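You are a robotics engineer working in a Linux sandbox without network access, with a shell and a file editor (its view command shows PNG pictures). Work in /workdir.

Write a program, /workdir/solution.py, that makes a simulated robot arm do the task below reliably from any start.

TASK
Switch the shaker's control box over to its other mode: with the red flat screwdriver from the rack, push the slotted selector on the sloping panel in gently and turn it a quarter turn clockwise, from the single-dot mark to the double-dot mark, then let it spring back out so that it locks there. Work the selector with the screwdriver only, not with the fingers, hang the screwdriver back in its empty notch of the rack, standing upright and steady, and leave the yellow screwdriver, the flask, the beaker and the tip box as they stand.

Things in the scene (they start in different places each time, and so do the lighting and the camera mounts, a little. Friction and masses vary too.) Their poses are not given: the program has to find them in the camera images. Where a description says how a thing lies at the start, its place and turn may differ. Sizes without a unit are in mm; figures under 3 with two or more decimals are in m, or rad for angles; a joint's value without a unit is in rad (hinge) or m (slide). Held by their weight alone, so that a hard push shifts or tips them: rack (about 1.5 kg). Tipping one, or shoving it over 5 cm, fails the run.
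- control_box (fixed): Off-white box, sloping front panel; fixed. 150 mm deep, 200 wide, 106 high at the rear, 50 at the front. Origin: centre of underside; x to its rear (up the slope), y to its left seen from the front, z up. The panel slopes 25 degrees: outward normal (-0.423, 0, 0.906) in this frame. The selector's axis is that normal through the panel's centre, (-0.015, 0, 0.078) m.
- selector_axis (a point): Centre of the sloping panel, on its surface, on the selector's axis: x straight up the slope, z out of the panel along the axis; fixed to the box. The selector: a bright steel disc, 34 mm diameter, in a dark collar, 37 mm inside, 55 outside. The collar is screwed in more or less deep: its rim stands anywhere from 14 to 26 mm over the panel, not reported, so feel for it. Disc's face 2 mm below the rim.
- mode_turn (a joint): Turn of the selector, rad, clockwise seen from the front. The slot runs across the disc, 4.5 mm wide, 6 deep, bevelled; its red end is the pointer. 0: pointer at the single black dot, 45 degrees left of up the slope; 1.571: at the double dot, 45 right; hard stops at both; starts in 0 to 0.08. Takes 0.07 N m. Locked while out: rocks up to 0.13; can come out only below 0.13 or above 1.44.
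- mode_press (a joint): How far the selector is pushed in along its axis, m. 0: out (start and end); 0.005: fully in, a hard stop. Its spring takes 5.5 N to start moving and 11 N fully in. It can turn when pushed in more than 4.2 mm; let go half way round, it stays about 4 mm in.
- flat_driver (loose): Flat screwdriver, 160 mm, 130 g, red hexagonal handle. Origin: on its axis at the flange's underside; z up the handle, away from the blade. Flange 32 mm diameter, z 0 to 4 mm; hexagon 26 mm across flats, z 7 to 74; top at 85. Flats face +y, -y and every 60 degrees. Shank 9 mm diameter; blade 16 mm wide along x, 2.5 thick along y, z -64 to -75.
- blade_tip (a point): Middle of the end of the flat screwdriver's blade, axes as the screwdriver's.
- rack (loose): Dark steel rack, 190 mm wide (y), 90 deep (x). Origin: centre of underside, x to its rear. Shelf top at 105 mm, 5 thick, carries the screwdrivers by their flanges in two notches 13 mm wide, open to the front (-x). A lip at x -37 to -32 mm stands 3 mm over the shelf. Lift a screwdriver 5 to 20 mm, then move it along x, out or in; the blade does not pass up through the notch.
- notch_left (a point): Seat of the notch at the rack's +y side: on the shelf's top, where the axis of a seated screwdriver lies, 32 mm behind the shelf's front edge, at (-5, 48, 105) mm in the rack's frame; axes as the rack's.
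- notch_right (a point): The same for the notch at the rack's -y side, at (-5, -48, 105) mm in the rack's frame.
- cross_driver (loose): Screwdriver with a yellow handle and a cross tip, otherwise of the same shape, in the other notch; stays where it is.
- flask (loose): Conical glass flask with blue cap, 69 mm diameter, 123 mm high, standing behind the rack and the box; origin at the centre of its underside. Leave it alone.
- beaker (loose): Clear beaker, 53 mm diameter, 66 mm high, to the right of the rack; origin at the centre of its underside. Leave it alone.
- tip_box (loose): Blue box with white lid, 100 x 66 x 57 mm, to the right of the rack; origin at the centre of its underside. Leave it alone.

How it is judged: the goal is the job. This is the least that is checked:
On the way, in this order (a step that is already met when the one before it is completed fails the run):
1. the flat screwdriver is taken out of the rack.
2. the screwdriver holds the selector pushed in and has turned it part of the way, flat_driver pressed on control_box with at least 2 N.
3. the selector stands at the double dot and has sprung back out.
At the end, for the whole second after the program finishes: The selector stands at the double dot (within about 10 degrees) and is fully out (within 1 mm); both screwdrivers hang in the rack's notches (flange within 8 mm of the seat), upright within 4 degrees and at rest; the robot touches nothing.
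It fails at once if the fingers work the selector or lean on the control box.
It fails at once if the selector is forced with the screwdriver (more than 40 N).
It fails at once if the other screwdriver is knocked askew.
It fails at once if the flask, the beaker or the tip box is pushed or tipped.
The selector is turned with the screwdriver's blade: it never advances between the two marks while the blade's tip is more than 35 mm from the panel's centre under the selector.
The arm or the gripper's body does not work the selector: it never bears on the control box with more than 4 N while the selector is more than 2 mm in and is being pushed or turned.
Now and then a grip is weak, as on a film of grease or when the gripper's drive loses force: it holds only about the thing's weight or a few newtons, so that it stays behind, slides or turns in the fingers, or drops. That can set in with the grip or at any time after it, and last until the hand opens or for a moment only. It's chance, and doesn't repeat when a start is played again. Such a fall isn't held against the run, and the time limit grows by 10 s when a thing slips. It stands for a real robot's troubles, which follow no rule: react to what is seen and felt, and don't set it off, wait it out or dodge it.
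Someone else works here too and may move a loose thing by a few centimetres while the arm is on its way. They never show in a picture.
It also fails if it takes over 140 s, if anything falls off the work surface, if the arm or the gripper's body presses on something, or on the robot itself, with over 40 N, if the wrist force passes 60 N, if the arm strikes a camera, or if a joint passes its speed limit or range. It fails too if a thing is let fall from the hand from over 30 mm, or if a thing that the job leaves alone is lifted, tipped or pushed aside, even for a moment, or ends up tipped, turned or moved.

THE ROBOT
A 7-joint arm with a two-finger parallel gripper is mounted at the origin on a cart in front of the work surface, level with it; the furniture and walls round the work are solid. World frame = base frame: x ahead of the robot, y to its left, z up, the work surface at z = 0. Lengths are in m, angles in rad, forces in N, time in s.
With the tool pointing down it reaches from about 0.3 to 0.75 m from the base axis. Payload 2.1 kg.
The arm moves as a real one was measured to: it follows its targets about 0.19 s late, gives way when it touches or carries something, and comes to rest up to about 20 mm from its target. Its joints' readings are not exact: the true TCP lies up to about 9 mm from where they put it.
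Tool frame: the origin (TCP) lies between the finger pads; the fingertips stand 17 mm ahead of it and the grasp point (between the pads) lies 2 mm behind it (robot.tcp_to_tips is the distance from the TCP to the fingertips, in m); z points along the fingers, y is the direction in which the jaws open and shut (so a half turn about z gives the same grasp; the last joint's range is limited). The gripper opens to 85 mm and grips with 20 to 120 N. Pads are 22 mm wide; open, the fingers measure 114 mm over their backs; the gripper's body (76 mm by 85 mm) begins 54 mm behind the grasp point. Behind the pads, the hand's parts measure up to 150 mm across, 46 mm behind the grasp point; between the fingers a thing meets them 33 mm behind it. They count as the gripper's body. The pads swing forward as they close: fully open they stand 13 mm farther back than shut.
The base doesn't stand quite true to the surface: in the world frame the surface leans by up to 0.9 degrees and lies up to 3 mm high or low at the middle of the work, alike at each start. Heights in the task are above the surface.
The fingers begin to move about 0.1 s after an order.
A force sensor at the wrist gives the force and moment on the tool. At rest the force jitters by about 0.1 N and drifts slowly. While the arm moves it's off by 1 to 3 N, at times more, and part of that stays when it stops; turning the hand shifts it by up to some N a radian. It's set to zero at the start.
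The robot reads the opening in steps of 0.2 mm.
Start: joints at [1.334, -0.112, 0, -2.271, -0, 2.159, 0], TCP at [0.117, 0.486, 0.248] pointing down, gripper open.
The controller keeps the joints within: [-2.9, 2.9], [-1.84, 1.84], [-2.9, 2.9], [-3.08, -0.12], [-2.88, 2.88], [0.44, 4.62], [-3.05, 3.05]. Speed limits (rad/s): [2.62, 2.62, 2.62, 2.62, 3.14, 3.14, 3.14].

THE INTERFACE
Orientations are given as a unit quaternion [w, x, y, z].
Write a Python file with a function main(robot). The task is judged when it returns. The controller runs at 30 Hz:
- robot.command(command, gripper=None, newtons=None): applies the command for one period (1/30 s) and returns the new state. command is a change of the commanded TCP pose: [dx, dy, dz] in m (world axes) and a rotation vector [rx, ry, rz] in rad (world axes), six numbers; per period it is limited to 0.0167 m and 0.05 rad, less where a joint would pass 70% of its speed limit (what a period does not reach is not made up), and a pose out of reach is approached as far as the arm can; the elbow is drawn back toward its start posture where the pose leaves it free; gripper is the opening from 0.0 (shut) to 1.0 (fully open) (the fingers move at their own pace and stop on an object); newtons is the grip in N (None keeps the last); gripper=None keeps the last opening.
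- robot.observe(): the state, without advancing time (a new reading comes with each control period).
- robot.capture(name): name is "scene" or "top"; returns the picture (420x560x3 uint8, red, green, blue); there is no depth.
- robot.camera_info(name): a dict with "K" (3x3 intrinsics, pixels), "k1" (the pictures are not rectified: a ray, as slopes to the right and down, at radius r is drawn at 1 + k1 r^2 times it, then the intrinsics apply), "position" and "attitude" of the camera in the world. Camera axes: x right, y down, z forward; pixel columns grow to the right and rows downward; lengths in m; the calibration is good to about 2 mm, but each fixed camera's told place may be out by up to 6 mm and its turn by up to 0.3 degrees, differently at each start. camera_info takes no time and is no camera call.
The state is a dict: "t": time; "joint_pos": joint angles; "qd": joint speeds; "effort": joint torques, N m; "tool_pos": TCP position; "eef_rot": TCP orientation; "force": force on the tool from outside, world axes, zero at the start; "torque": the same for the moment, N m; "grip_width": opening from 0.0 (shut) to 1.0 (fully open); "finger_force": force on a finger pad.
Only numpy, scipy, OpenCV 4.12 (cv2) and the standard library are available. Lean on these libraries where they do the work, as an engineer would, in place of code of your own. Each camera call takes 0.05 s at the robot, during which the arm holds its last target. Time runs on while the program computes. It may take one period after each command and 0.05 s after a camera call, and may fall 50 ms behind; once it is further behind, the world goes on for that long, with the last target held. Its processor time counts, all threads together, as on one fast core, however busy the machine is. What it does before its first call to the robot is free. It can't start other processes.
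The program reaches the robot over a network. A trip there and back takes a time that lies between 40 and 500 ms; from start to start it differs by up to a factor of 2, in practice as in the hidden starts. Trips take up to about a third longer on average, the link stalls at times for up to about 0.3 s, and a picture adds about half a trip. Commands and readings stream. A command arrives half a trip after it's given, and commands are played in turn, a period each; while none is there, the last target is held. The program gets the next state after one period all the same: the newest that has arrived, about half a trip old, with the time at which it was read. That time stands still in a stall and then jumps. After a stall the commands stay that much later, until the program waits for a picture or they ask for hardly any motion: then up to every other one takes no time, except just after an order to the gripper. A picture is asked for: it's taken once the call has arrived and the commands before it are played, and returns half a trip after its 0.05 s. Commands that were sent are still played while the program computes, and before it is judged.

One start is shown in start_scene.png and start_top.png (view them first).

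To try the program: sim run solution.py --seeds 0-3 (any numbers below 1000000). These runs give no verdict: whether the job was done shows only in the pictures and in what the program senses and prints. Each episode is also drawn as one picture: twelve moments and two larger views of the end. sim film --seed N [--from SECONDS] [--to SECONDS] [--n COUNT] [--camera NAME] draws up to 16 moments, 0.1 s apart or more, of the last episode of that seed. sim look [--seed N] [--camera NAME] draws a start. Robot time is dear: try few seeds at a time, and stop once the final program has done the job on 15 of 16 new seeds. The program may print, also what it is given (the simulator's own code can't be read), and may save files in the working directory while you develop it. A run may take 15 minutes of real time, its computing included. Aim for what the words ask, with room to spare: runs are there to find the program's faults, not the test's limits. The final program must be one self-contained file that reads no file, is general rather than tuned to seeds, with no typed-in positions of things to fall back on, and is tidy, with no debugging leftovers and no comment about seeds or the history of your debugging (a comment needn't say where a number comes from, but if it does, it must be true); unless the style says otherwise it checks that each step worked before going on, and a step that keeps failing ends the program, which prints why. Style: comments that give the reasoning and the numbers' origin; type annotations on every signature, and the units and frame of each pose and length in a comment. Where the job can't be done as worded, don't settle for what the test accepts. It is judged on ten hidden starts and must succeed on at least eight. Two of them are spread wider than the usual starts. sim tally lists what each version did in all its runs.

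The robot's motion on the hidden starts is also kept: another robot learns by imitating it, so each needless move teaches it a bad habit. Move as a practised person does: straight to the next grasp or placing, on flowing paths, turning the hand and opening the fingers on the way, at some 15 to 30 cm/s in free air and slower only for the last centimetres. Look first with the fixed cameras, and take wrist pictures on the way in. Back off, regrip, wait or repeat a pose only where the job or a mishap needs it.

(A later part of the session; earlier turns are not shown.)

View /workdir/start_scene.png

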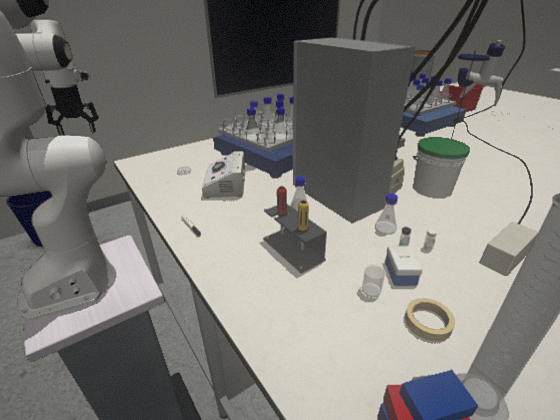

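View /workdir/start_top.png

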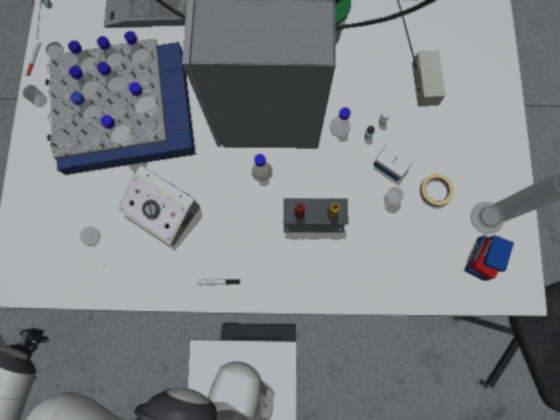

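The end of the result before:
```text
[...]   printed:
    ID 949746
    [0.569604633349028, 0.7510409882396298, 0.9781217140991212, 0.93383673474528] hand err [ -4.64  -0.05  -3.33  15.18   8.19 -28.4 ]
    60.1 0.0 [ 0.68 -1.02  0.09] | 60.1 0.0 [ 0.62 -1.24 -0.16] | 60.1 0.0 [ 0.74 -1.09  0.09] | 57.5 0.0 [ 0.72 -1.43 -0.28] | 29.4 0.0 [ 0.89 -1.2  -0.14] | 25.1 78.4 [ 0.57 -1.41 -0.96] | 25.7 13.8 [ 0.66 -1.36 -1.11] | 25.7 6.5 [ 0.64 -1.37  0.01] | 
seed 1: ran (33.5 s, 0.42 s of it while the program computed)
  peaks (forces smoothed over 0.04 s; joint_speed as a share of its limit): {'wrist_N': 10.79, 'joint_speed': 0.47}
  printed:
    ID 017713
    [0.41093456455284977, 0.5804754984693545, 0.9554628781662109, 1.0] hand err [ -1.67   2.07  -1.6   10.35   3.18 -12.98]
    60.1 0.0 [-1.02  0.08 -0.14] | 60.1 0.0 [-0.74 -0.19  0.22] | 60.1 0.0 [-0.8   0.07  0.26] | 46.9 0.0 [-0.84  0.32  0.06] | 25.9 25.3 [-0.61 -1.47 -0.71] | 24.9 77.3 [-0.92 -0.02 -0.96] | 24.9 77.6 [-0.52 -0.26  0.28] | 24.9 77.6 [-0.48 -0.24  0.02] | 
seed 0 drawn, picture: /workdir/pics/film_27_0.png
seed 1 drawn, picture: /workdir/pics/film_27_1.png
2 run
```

```bash
cd /workdir; cat > dev/lp.py <<'E'
from lib import *
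D=pickle.load(open('data/%s.pkl'%sys.argv[1],'rb')); L=D['log']
t=np.array([l[2]['t'] for l in L]); G=np.array([l[0] for l in L])
from scipy.spatial.transform import Rotation as Rot
M=np.array([S.pose(l[2]['tool_pos'],Rot.from_quat(l[2]['eef_rot'],scalar_first=True).as_rotvec()) for l in L])
a,b=(float(sys.argv[2]),float(sys.argv[3])) if len(sys.argv)>2 else (0,999); k=(t>=a)&(t<=b)
E=[]
for i in range(len(L)):
    r=G[max(0,i-25):i+1]; j=np.argmin(np.sum((r[:,:3,3]-M[i,:3,3])**2,1)+.02*np.sum((r[:,:3,:3]-M[i,:3,:3])**2,(1,2))); E.append(S.gap(M[i],r[j]))
E=np.array(E); F=np.array([l[2]['force'] for l in L]); T=np.array([l[2]['torque'] for l in L])
v=np.linalg.norm(np.gradient(M[:,:3,3],axis=0),axis=1)*30
plot('pics/p.png',[('pos',t[k],(np.c_[M[:,:3,3],G[:,:3,3]]-np.tile(M[k][0,:3,3],2))[k]*1e3),('speed',t[k],np.clip(v[k],0,.5)),('err mm',t[k],np.clip(E[k,:3]*1e3,-6,6)),('err deg',t[k],np.clip(np.degrees(E[k,3:]),-3,3)),('F',t[k],F[k]),('M',t[k],T[k]),
 ('width, ff',t[k],np.array([(l[2]['grip_width']*85,l[2]['finger_force']) for l in L])[k]),('trim',t[k],np.array([l[4] for l in L])[k]*1e3)],H=190)
E
python3 dev/lp.py t1_1; cp pics/p.png pics/p2.png;  python3 dev/lp.py t1_0
```

View /workdir/pics/p2.png

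View /workdir/pics/p.png

View /workdir/pics/film_27_0.png

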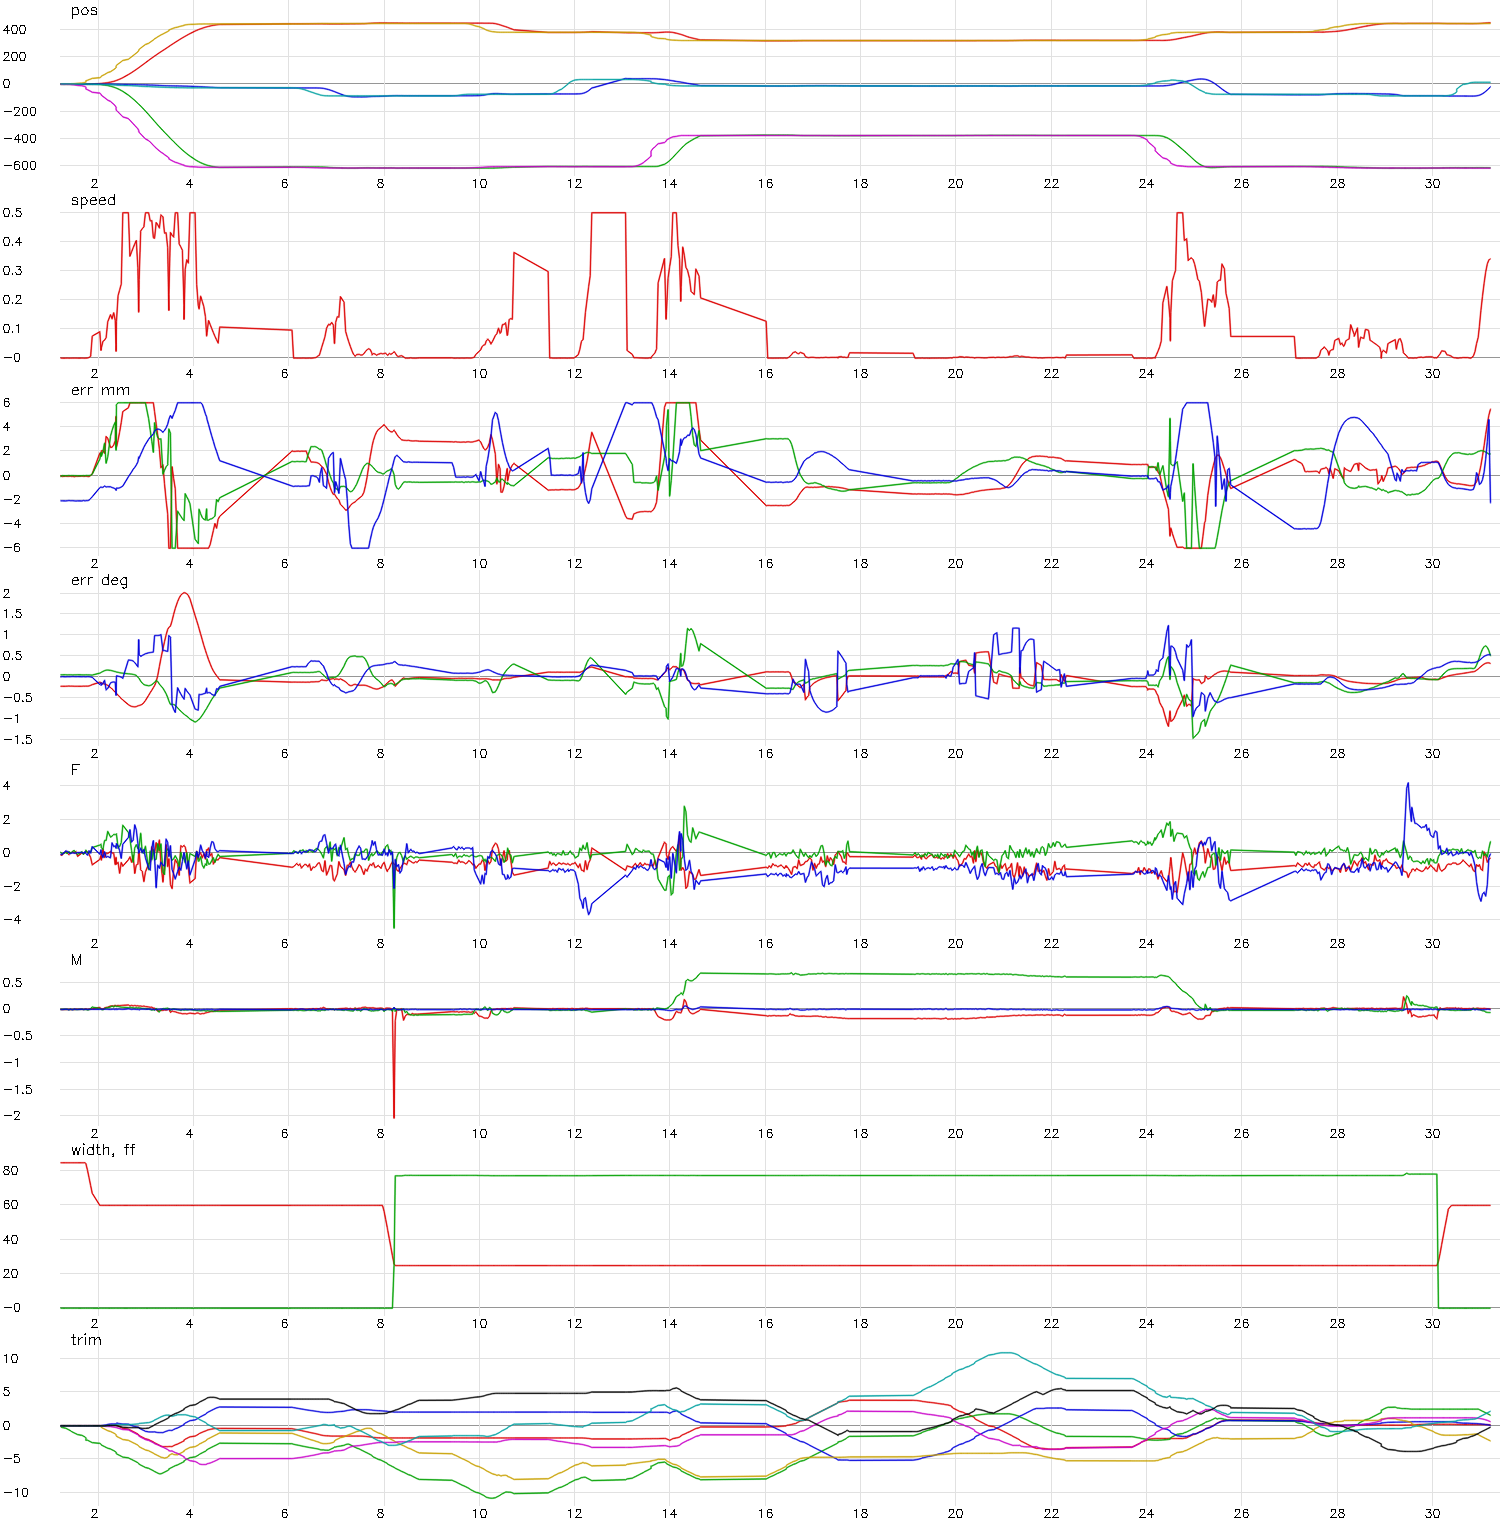

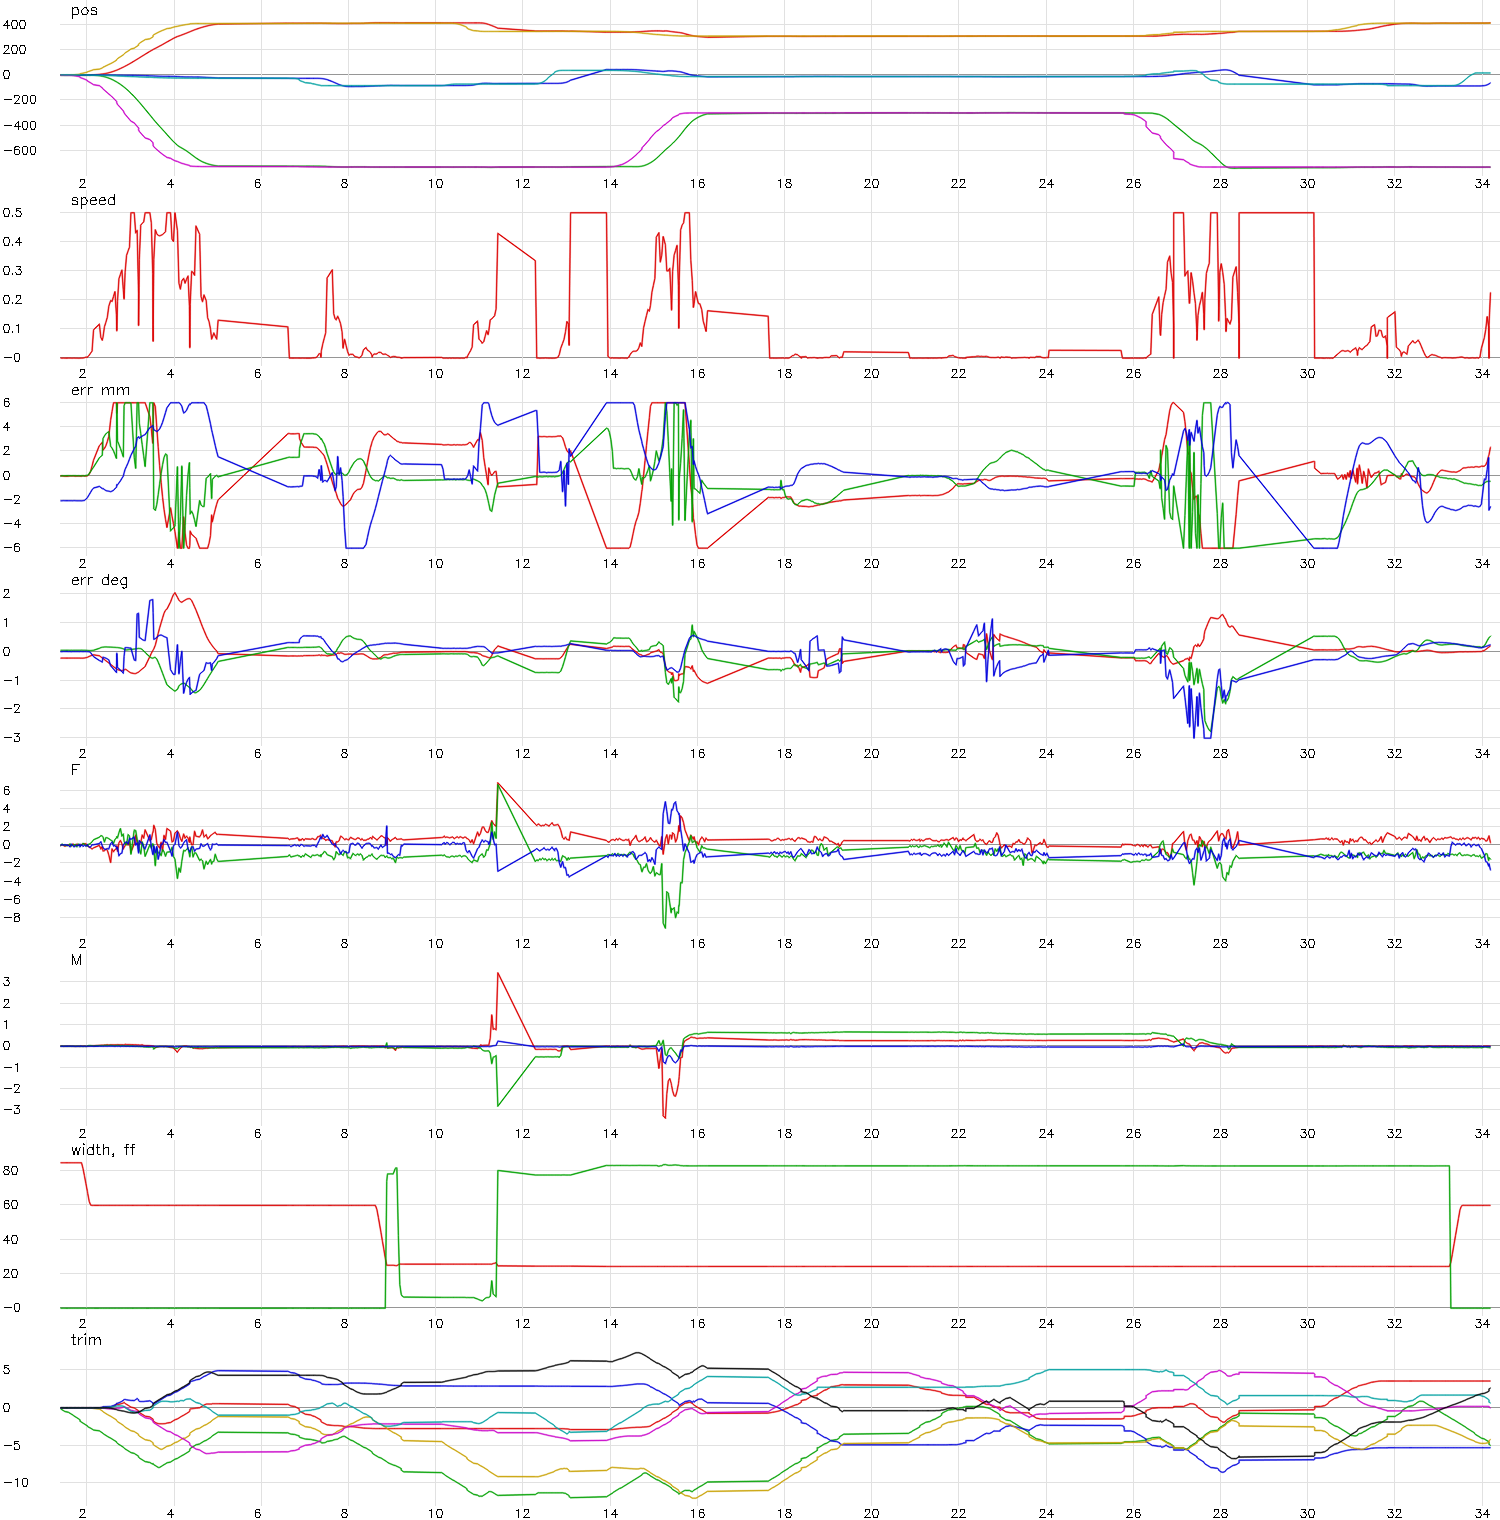

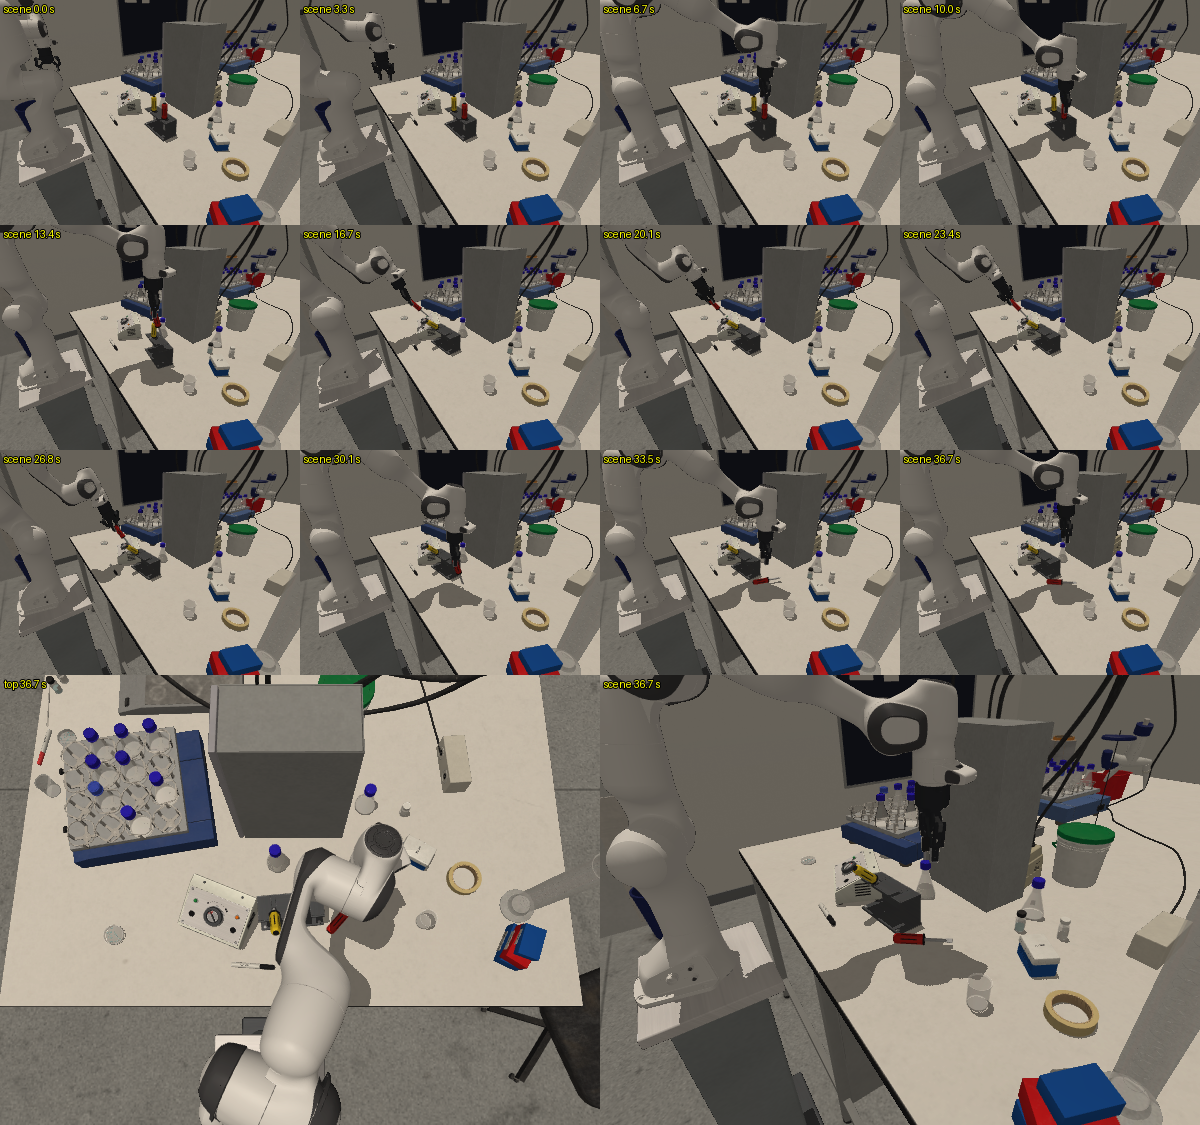

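```bash
cd /workdir; cat > dev/fit3.py <<'E'
from lib import *
from scipy.optimize import least_squares
from scipy.spatial.transform import Rotation as Rot
from scipy.ndimage import gaussian_filter1d as gf
np.set_printoptions(precision=3,suppress=True,linewidth=170)
rows=[]
def add(sent,states,cuts,pay,ok):
    q0=S.START_JOINTS.copy(); qc=[]
    for T in sent:
        q0=q0+S.reach_toward(q0,T)[0]; tool,J=S.tool_and_jacobian(q0); q0=q0+np.linalg.pinv(J)@S.gap(T,tool); qc.append(q0)
    qc=np.array(qc); t=np.array([s['t'] for s in states]); q=np.array([s['joint_pos'] for s in states]); v=np.array([s['qd'] for s in states]); tau=np.array([s['effort'] for s in states])
    for a,b in zip(cuts[:-1],cuts[1:]):
        if b-a<25: continue
        tt,i=np.unique(t[a:b],return_index=True); i=i+a
        g=np.arange(tt[0],tt[-1],1/30); I=lambda y:np.array([np.interp(g,tt,y[i,j]) for j in range(7)]).T
        Q,V=I(q),I(v); A=gf(np.gradient(V,axis=0)*30,1,axis=0); t0=np.percentile(t[a:b]-np.arange(b-a)/30,70)
        k=ok(g)
        if k.sum()>10: rows.append(dict(g=(g-t0)[k],Q=Q[k],V=V[k],A=A[k],tau=I(tau)[k],qc=qc[max(a-1,0):b],J=np.array([S.tool_and_jacobian(x)[1] for x in Q[k]]),pay=pay(g)[k]))
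D=pickle.load(open('data/s_002.pkl','rb')); L=D['log']
sent=[S.pose(l[0],Rot.from_quat(l[1]).as_rotvec()) for l in L]
add(sent,[l[2] for l in L],[0,len(L)],lambda g:g*0,lambda g:(g<14)|(g>16.5))
for f,lo,hi,bad in (('t1_1',9.9,29.3,[(8.1,10.2),(14,15),(29.2,30.3)]),('t1_0',11,33.3,[(8.8,16)])):
    D=pickle.load(open('data/%s.pkl'%f,'rb')); L=D['log']
    add([l[1] for l in L],[l[2] for l in L],sorted({0,len(L),*[p['n'] for p in D['pics']]}),lambda g:1.28*((g>lo)&(g<hi)),lambda g:np.all([(g<a)|(g>b) for a,b in bad],0))
n=len(rows); print(n)
def unpack(x): return dict(Kq=x[:7],Kx=np.repeat(x[7:9],3),Dq=x[9:16],Dx=np.repeat(x[16:18],3),f=x[18:25],b=x[25:32],w=x[32],Mq=x[33:40],m=x[40],cross=x[41:43],dl=x[43:43+n])
def res(x,full=False):
    p=unpack(x); out=[]
    for r,dl in zip(rows,p['dl']):
        J=r['J']; e=np.array([np.interp(r['g']-dl,np.arange(len(r['qc']))/30,r['qc'][:,j]) for j in range(7)]).T-r['Q']
        e=np.einsum('nij,nj->ni',r.setdefault('P',np.linalg.pinv(J)@J) if 'P' not in r else r['P'],e)
        C=lambda d,u:np.einsum('nij,i,nik,nk->nj',J,d,J,u)
        Mq=np.diag(p['Mq']); Mq[0,2]=Mq[2,0]=p['cross'][0]; Mq[1,3]=Mq[3,1]=p['cross'][1]
        T=e*p['Kq']+C(p['Kx'],e)-r['V']*p['Dq']-C(p['Dx'],r['V'])-r['A']@Mq-C(np.r_[[p['m']]*3,0,0,0],r['A'])-p['b']-J[:,2]*(p['w']+r['pay'])[:,None]
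        mv=np.abs(r['V'])>.012; rr=np.where(mv,T-p['f']*np.sign(r['V']),T-np.clip(T,-p['f'],p['f'])); out.append(rr)
    out=np.vstack(out)
    return out if full else np.r_[(out/np.r_[[x[18:25]]]).ravel(),(x[18:25]-x0[18:25])*300,(x[:18]/x0[:18]-1)*2,x[25:32]*2]
x0=np.r_[47,43.6,67,33.3,33,24,14.4,200,8.6,5.4,7.6,3.6,6.7,3.4,2.8,2.3,20,.6,S.JOINT_FRICTION,np.zeros(7),1.5,[.8,1,.8,.6,.1,.1,.1],1.5,.7,-.4,np.full(n,.42)]
s=least_squares(res,x0,x_scale=np.abs(x0)+.1,loss='soft_l1',f_scale=.25,max_nfev=25)
for k,v in unpack(s.x).items(): print(k,v)
r=res(s.x,True); print(np.median(np.abs(r[r!=0])),[np.median(np.abs(c[c!=0])).round(2) for c in r.T])
V=np.vstack([r_['V'] for r_ in rows]); plot('pics/p.png',[('j%d'%(j+1),np.arange(len(r))/30,np.c_[np.clip(r[:,j],-2,2),np.clip(V[:,j]*3,-2,2)]) for j in range(7)],H=150)
E
export OMP_NUM_THREADS=1; python3 dev/fit3.py
cat > dev/pv.py <<'E'
from lib import *
def pics(f):
    D=pickle.load(open('data/%s.pkl'%f,'rb')); out=[]
    for p in D['pics']:
        P=S.Picture(p['name'],D['info'][p['name']],p['rgb'],p['state']['joint_pos'],p['state']['grip_width']*.085); P.rgb=p['rgb']; P.t=p['state']['t']
        s=S.Scene()
        if p['scene']:
            d=dict(p['scene']); s.belief.mean,s.belief.cov=d.pop('belief'); d.pop('backdrop'); s.__dict__.update(d)
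        P.scene=s; out.append(P)
    return out
if __name__=='__main__':
    P=pics(sys.argv[1]); ims=[]
    for i in range(2,len(P)):
        p=P[i]; s=P[min(i+1,len(P)-1)].scene if i!=2 and i!=3 else P[4].scene; x=s.state
        c=S.carry(S.hand_pose(x,p.joints),(0,0,0.02 if p.name=='scene' else -.12))
        im=overlay(p,x,[s.hand_sighting(p,0),s.handle_sighting(p,0)],c,60,4); cv2.putText(im,'%d %.1f'%(i,p.t),(5,20),0,.7,(0,0,255),2); ims.append(im)
    cv2.imwrite('pics/m.png',mont(ims,4))
E
python3 dev/pv.py t1_1
```

View /workdir/pics/m.png

View /workdir/pics/p.png

```text
16
Kq [15.39  27.205 22.    28.543 31.298 17.831 12.548]
Kx [126.602 126.602 126.602   4.738   4.738   4.738]
Dq [-0.004  4.912  0.484  5.551  2.495  2.026  1.757]
Dx [15.08  15.08  15.08   0.852  0.852  0.852]
f [0.816 0.865 1.014 0.871 0.807 0.732 0.53 ]
b [ 0.023 -0.024 -0.026 -0.026 -0.02  -0.028  0.008]
w 0.783698214733945
Mq [0.419 1.032 0.144 0.725 0.081 0.102 0.105]
m 0.6584182764101856
cross [ 0.426 -0.379]
dl [0.36  0.488 0.363 0.448 0.466 0.397 0.418 0.46  0.4   0.424 0.487 0.432 0.486 0.511 0.582 0.52 ]
0.30093138019040155 [np.float64(0.56), np.float64(0.31), np.float64(0.83), np.float64(0.24), np.float64(0.2), np.float64(0.09), np.float64(0.15)]
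```

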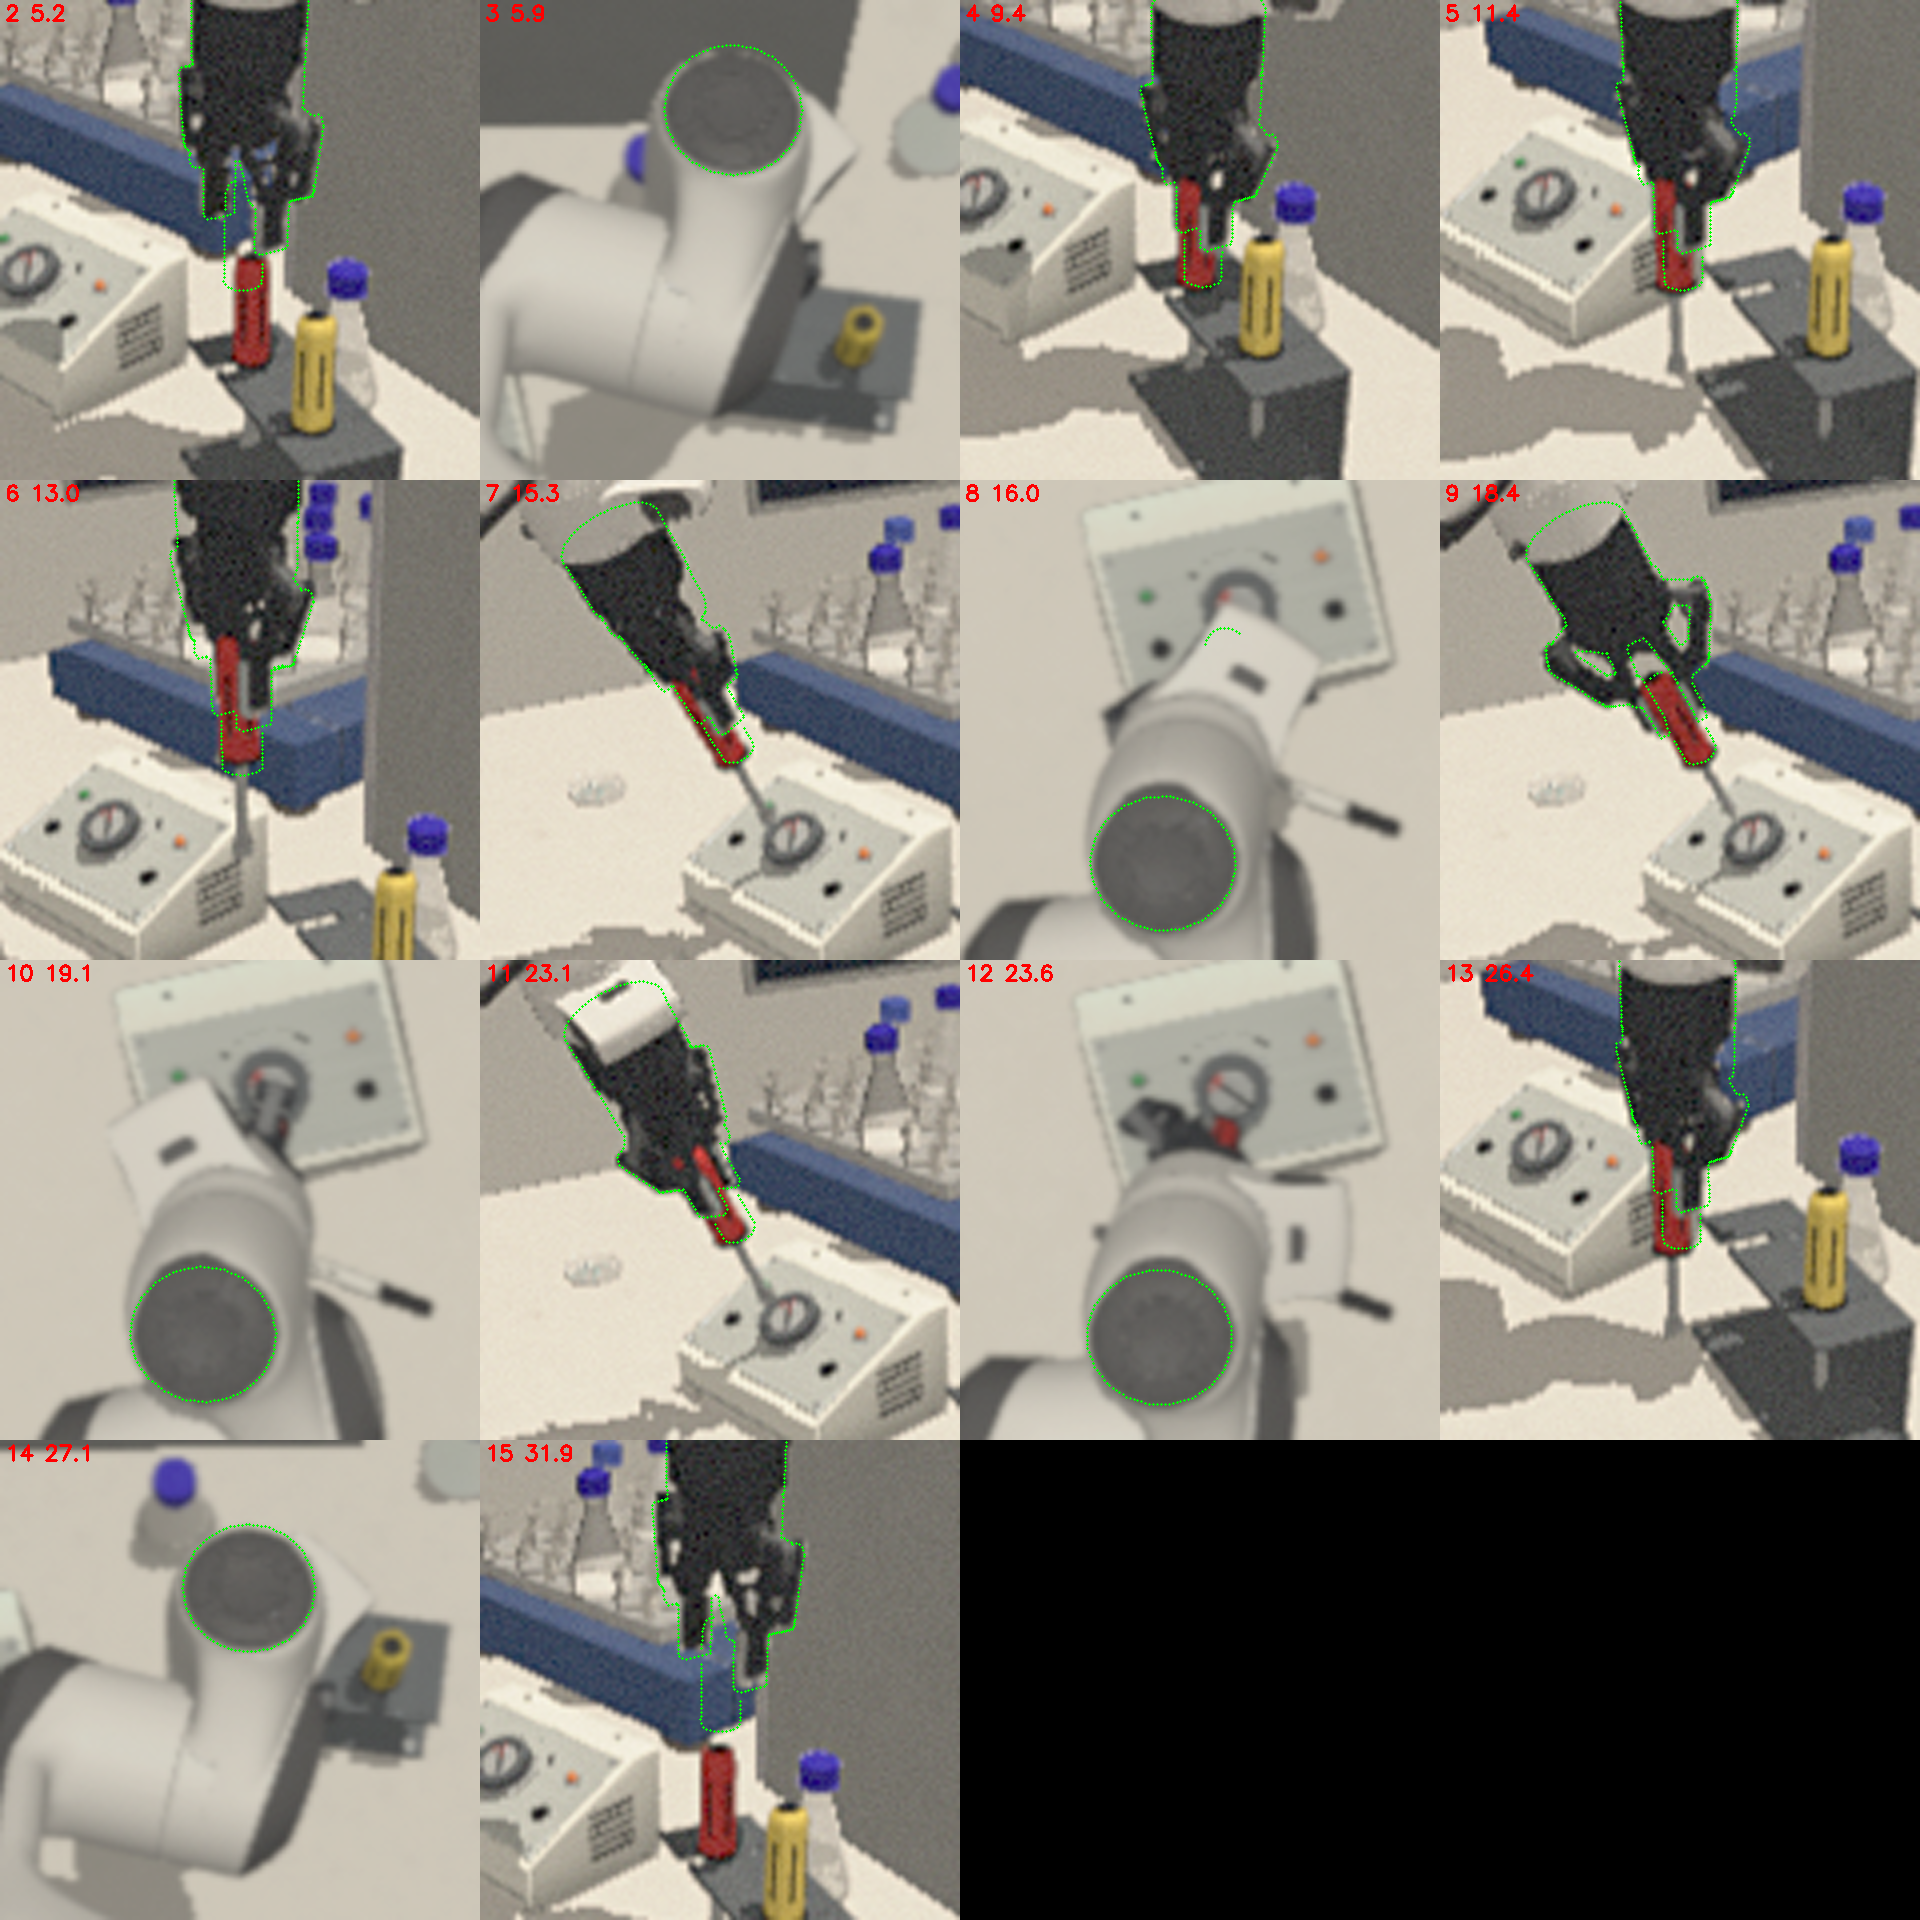

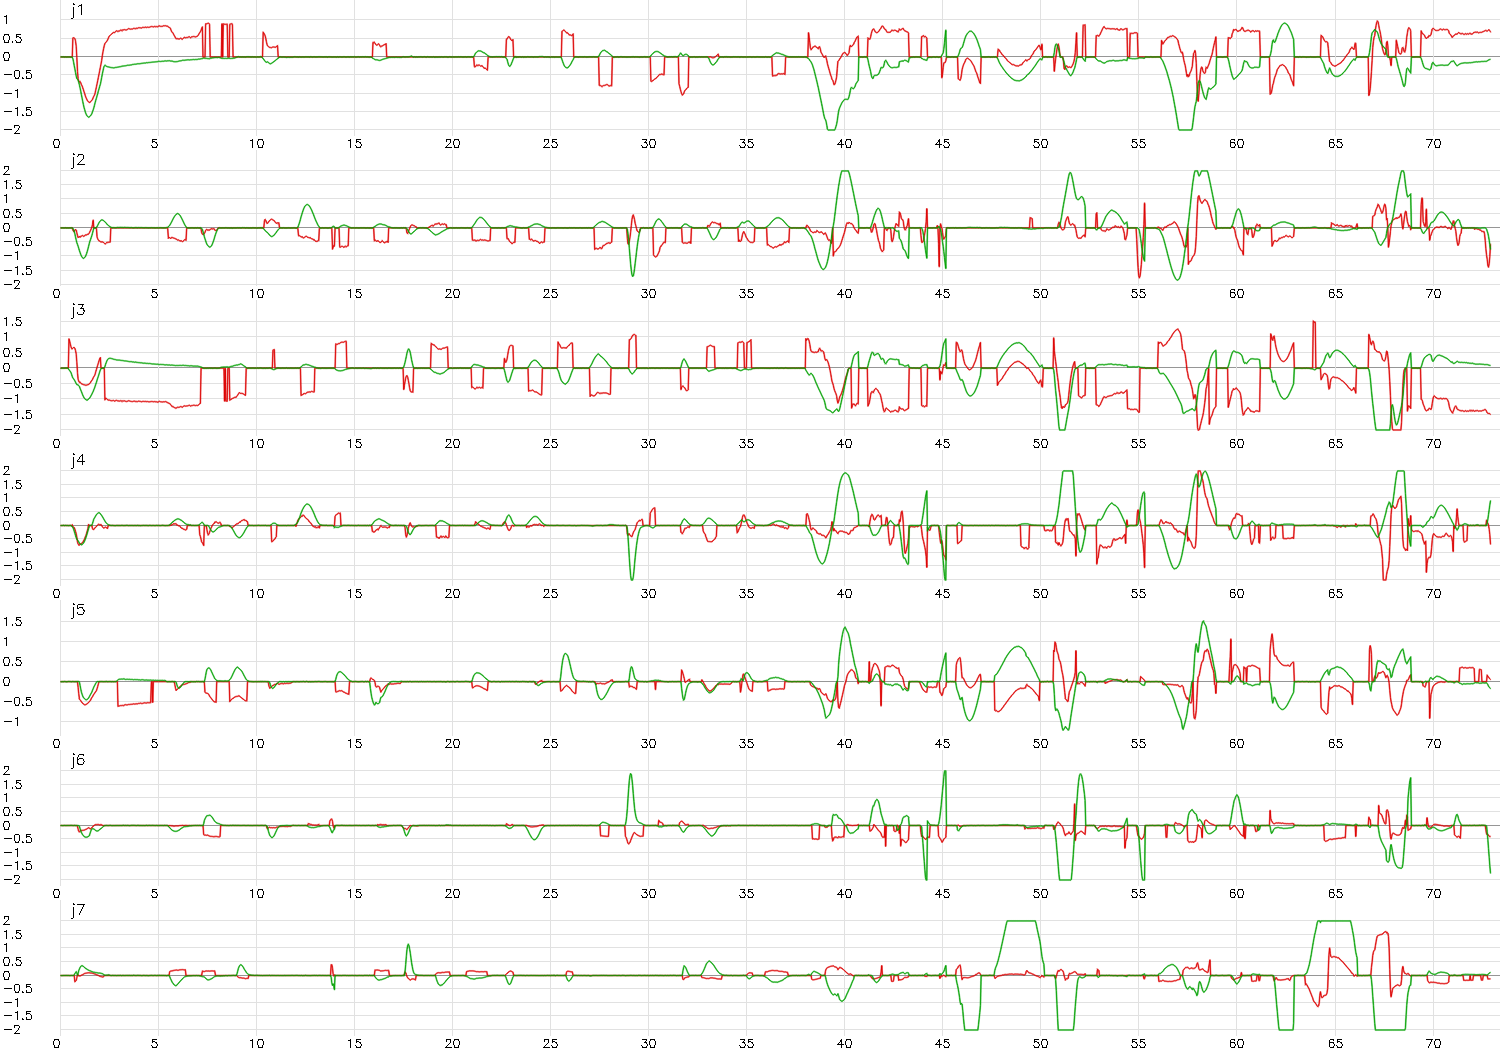

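```bash
cd /workdir; cat > dev/fit4.py <<'E'
from lib import *
from scipy.spatial.transform import Rotation as Rot
np.set_printoptions(precision=3,suppress=True,linewidth=170)
rows=[]
def ik(sent,al):
    q=S.START_JOINTS.copy(); out=[]; old=S.ELBOW_PULL.copy(); S.ELBOW_PULL[:]=al
    for T in sent:
        q=q+S.reach_toward(q,T)[0]; tool,J=S.tool_and_jacobian(q); q=q+np.linalg.pinv(J)@S.gap(T,tool); out.append(q)
    S.ELBOW_PULL[:]=old; return np.array(out)
def add(sent,states,cuts,pay,ok):
    W=np.array([0,1,1,1,1,1,0.]); qc=ik(sent,.02*W); dq=[ik(sent,.024*W)-qc,ik(sent,.02*W*[1,1,1,1,.8,1,1])-qc]
    t=np.array([s['t'] for s in states]); q=np.array([s['joint_pos'] for s in states]); v=np.array([s['qd'] for s in states])
    for a,b in zip(cuts[:-1],cuts[1:]):
        if b-a<25: continue
        t0=np.percentile(t[a:b]-np.arange(b-a)/30,50)
        tt,i=np.unique(t[a:b],return_index=True); i=i+a
        for s in np.arange(tt[0],tt[-1]-.8,2.):
            g=s+np.arange(150)/60; I=lambda y:np.array([np.interp(g,tt,y[i,j]) for j in range(7)]).T
            Q=I(q); k=ok(g)&(g<tt[-1]); k=np.cumprod(k)>0
            if k.sum()<40: continue
            sl=slice(max(a-1,0),b); 
            rows.append(dict(g=g-t0,Q=Q,v0=I(v)[0],qc=np.stack([qc[sl],dq[0][sl],dq[1][sl]]),J=np.array([S.tool_and_jacobian(x)[1] for x in Q]),pay=pay(g),k=k))
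D=pickle.load(open('data/s_002.pkl','rb')); L=D['log']
add([S.pose(l[0],Rot.from_quat(l[1]).as_rotvec()) for l in L],[l[2] for l in L],[0,len(L)],lambda g:g*0,lambda g:(g<14)|(g>16.5))
for f,lo,hi,bad in (('t1_1',9.9,29.3,[(8.1,9.3),(29.2,30.3)]),('t1_0',11,33.3,[(8.8,16)])):
    D=pickle.load(open('data/%s.pkl'%f,'rb')); L=D['log']
    add([l[1] for l in L],[l[2] for l in L],sorted({0,len(L),*[p['n'] for p in D['pics']]}),lambda g:1.28*((g>lo)&(g<hi)),lambda g:np.all([(g<a)|(g>b) for a,b in bad],0))
n=len(rows); print(n)
J=np.array([r['J'] for r in rows]); Q=np.array([r['Q'] for r in rows]); K=np.array([r['k'] for r in rows]); PAY=np.array([r['pay'] for r in rows])
JV=np.einsum('stki,stkj->stij',J[:,:,:3],J[:,:,:3]); JR=np.einsum('stki,stkj->stij',J[:,:,3:],J[:,:,3:])
Jw=J[:,:,:3]+np.cross(J[:,:,3:],np.array([[S.tool_and_jacobian(x)[0][:3,2]*-.25 for x in r['Q']] for r in rows])[...,None],axis=2); JW=np.einsum('stki,stkj->stij',Jw,Jw)
def sim(X,DL):  # X (B,p), DL (B,n)
    B=len(X); dg=lambda a:a[:,None,:,None]*np.eye(7); c=lambda i:X[:,i,None,None,None]
    QC=np.zeros((B,n,150,7))
    for s,r in enumerate(rows):
        u=np.clip((r['g'][None]-DL[:,s,None])*30,0,r['qc'].shape[1]-1.001); i=u.astype(int); w=(u-i)[...,None]
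        z=r['qc'][:,i]*(1-w)+r['qc'][:,i+1]*w; QC[:,s]=z[0]+z[1]*X[:,42,None,None]+z[2]*X[:,43,None,None]
    q=np.tile(Q[:,0],(B,1,1)); v=np.tile(np.array([r['v0'] for r in rows]),(B,1,1)); out=[q]; h=1/60; fr=np.zeros_like(q); f=X[:,None,18:25]
    E=np.zeros((7,7)); E[0,2]=E[2,0]=1
    for t in range(1,150):
        Km=dg(X[:,:7])+c(7)*JV[:,t]+c(8)*JR[:,t]; Dm=dg(X[:,9:16])+c(16)*JV[:,t]+c(17)*JR[:,t]; M=dg(np.abs(X[:,33:40]))+c(40)*JW[:,t]
        A=M+h*Dm+h*h*Km; Ai=np.linalg.inv(A)
        rhs=(M@v[...,None])[...,0]+h*((Km@(QC[:,:,t]-q)[...,None])[...,0]-X[:,None,25:32]-J[:,t,2]*(X[:,32,None]+PAY[:,t])[...,None])
        v=(Ai@(rhs+h*fr)[...,None])[...,0]
        for it in range(4):
            for j in range(7):
                new=np.clip(fr[...,j]-v[...,j]/(h*Ai[...,j,j]),-f[...,j],f[...,j]); v=v+Ai[...,j]*(h*(new-fr[...,j]))[...,None]; fr[...,j]=new
        q=q+h*v; out.append(q)
    e=np.stack(out,2)-Q
    return np.concatenate([np.einsum('stij,bstj->bsti',J,e)*[1,1,1,.25,.25,.15],e[...,2:3]*.03],-1)[:,:,::3]*K[:,::3,None]*1e3
x0=np.r_[47,43.6,67,33.3,33,24,14.4,200,8.6,5.4,7.6,3.6,6.7,3.4,2.8,2.3,20,.6,S.JOINT_FRICTION,np.zeros(7),1.5,[.3,.5,.3,.2,.1,.1,.1],3.5,0,0,0]
sg=np.r_[x0[:18]*.4,np.full(7,.03),np.full(7,.15),1,np.full(7,.1),1.5,1,1,1]; p=len(x0)
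cand=np.arange(.25,.7,.02); r=sim(np.tile(x0,(len(cand),1)),np.tile(cand[:,None],n)); dl=cand[np.argmin(np.log1p(r**2).sum((2,3)),0)]; x=x0.copy()
for it in range(12):
    st=sg*.05; X=np.vstack([x,x+np.diag(st),x]); DL=np.vstack([np.tile(dl,(p+1,1)),dl+.004]); r=sim(X,DL); r0=r[0]
    Jx=((r[1:p+1]-r0)/st[:,None,None,None]).reshape(p,-1).T; Jd=np.zeros(r0.shape+(n,))
    for s in range(n): Jd[s,...,s]=(r[-1,s]-r0[s])/.004
    A=np.c_[Jx,Jd.reshape(-1,n)]; w=.1/(1+(r0.ravel()/1.)**2); Pw=np.r_[1/sg**2,np.full(n,1/.05**2)]
    d=-np.linalg.solve(A.T@(w[:,None]*A)+np.diag(Pw),A.T@(w*r0.ravel())+Pw*np.r_[x-x0,np.zeros(n)]); x+=d[:p]; dl+=d[p:]
    print(it,np.log1p(r0**2).mean(),np.sqrt(np.mean(r0**2,(0,1))))
for k,s in dict(Kq=slice(0,7),Kx=slice(7,9),Dq=slice(9,16),Dx=slice(16,18),f=slice(18,25),b=slice(25,32),w=32,Mq=slice(33,40),m=40,null=slice(42,44)).items(): print(k,x[s])
print(dl)
E
export OMP_NUM_THREADS=2; time python3 dev/fit4.py
```

```text
38
0 0.6142049165050528 [2.171 3.073 1.361 1.264 1.166 1.493 0.442]
1 0.38571805842211576 [1.333 2.874 1.152 0.956 0.726 1.302 0.418]
2 0.33217014828651387 [1.122 2.826 1.086 0.896 0.685 1.264 0.398]
3 0.3188980685067908 [1.064 2.818 1.062 0.89  0.684 1.259 0.396]
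4 0.31351936502255434 [1.047 2.82  1.056 0.892 0.685 1.262 0.396]
5 0.31060811306118796 [1.043 2.826 1.052 0.896 0.685 1.268 0.396]
6 0.3084900063148326 [1.048 2.838 1.051 0.9   0.685 1.277 0.396]
7 0.30687136782572066 [1.056 2.855 1.054 0.903 0.684 1.285 0.397]
8 0.30585015873133126 [1.065 2.868 1.057 0.905 0.682 1.29  0.397]
9 0.30515427073250373 [1.072 2.879 1.059 0.906 0.682 1.293 0.397]
10 0.3048186090489185 [1.078 2.887 1.062 0.907 0.681 1.295 0.397]
11 0.3046040292175304 [1.081 2.891 1.063 0.908 0.68  1.295 0.397]
Kq [62.73  36.005 67.039 29.396 33.257 24.708 13.39 ]
Kx [219.72    9.368]
Dq [8.199 6.521 5.566 6.439 2.946 2.725 1.555]
Dx [19.178  1.081]
f [0.803 0.848 0.785 0.855 0.818 0.759 0.523]
b [-0.31  -0.196  0.097 -0.305 -0.169 -0.325  0.022]
w 1.6276713660717976
Mq [0.22  0.583 0.298 0.239 0.114 0.07  0.01 ]
m 3.26230589851236
null [ 0.396 -0.351]
[0.412 0.411 0.414 0.406 0.403 0.399 0.41  0.404 0.407 0.411 0.4   0.363 0.354 0.367 0.326 0.392 0.445 0.359 0.523 0.526 0.431 0.475 0.518 0.463 0.462 0.513 0.519 0.432
 0.439 0.513 0.518 0.497 0.535 0.582 0.591 0.567 0.56  0.603]

real	0m48.452s
user	0m48.527s
sys	0m1.349s
```

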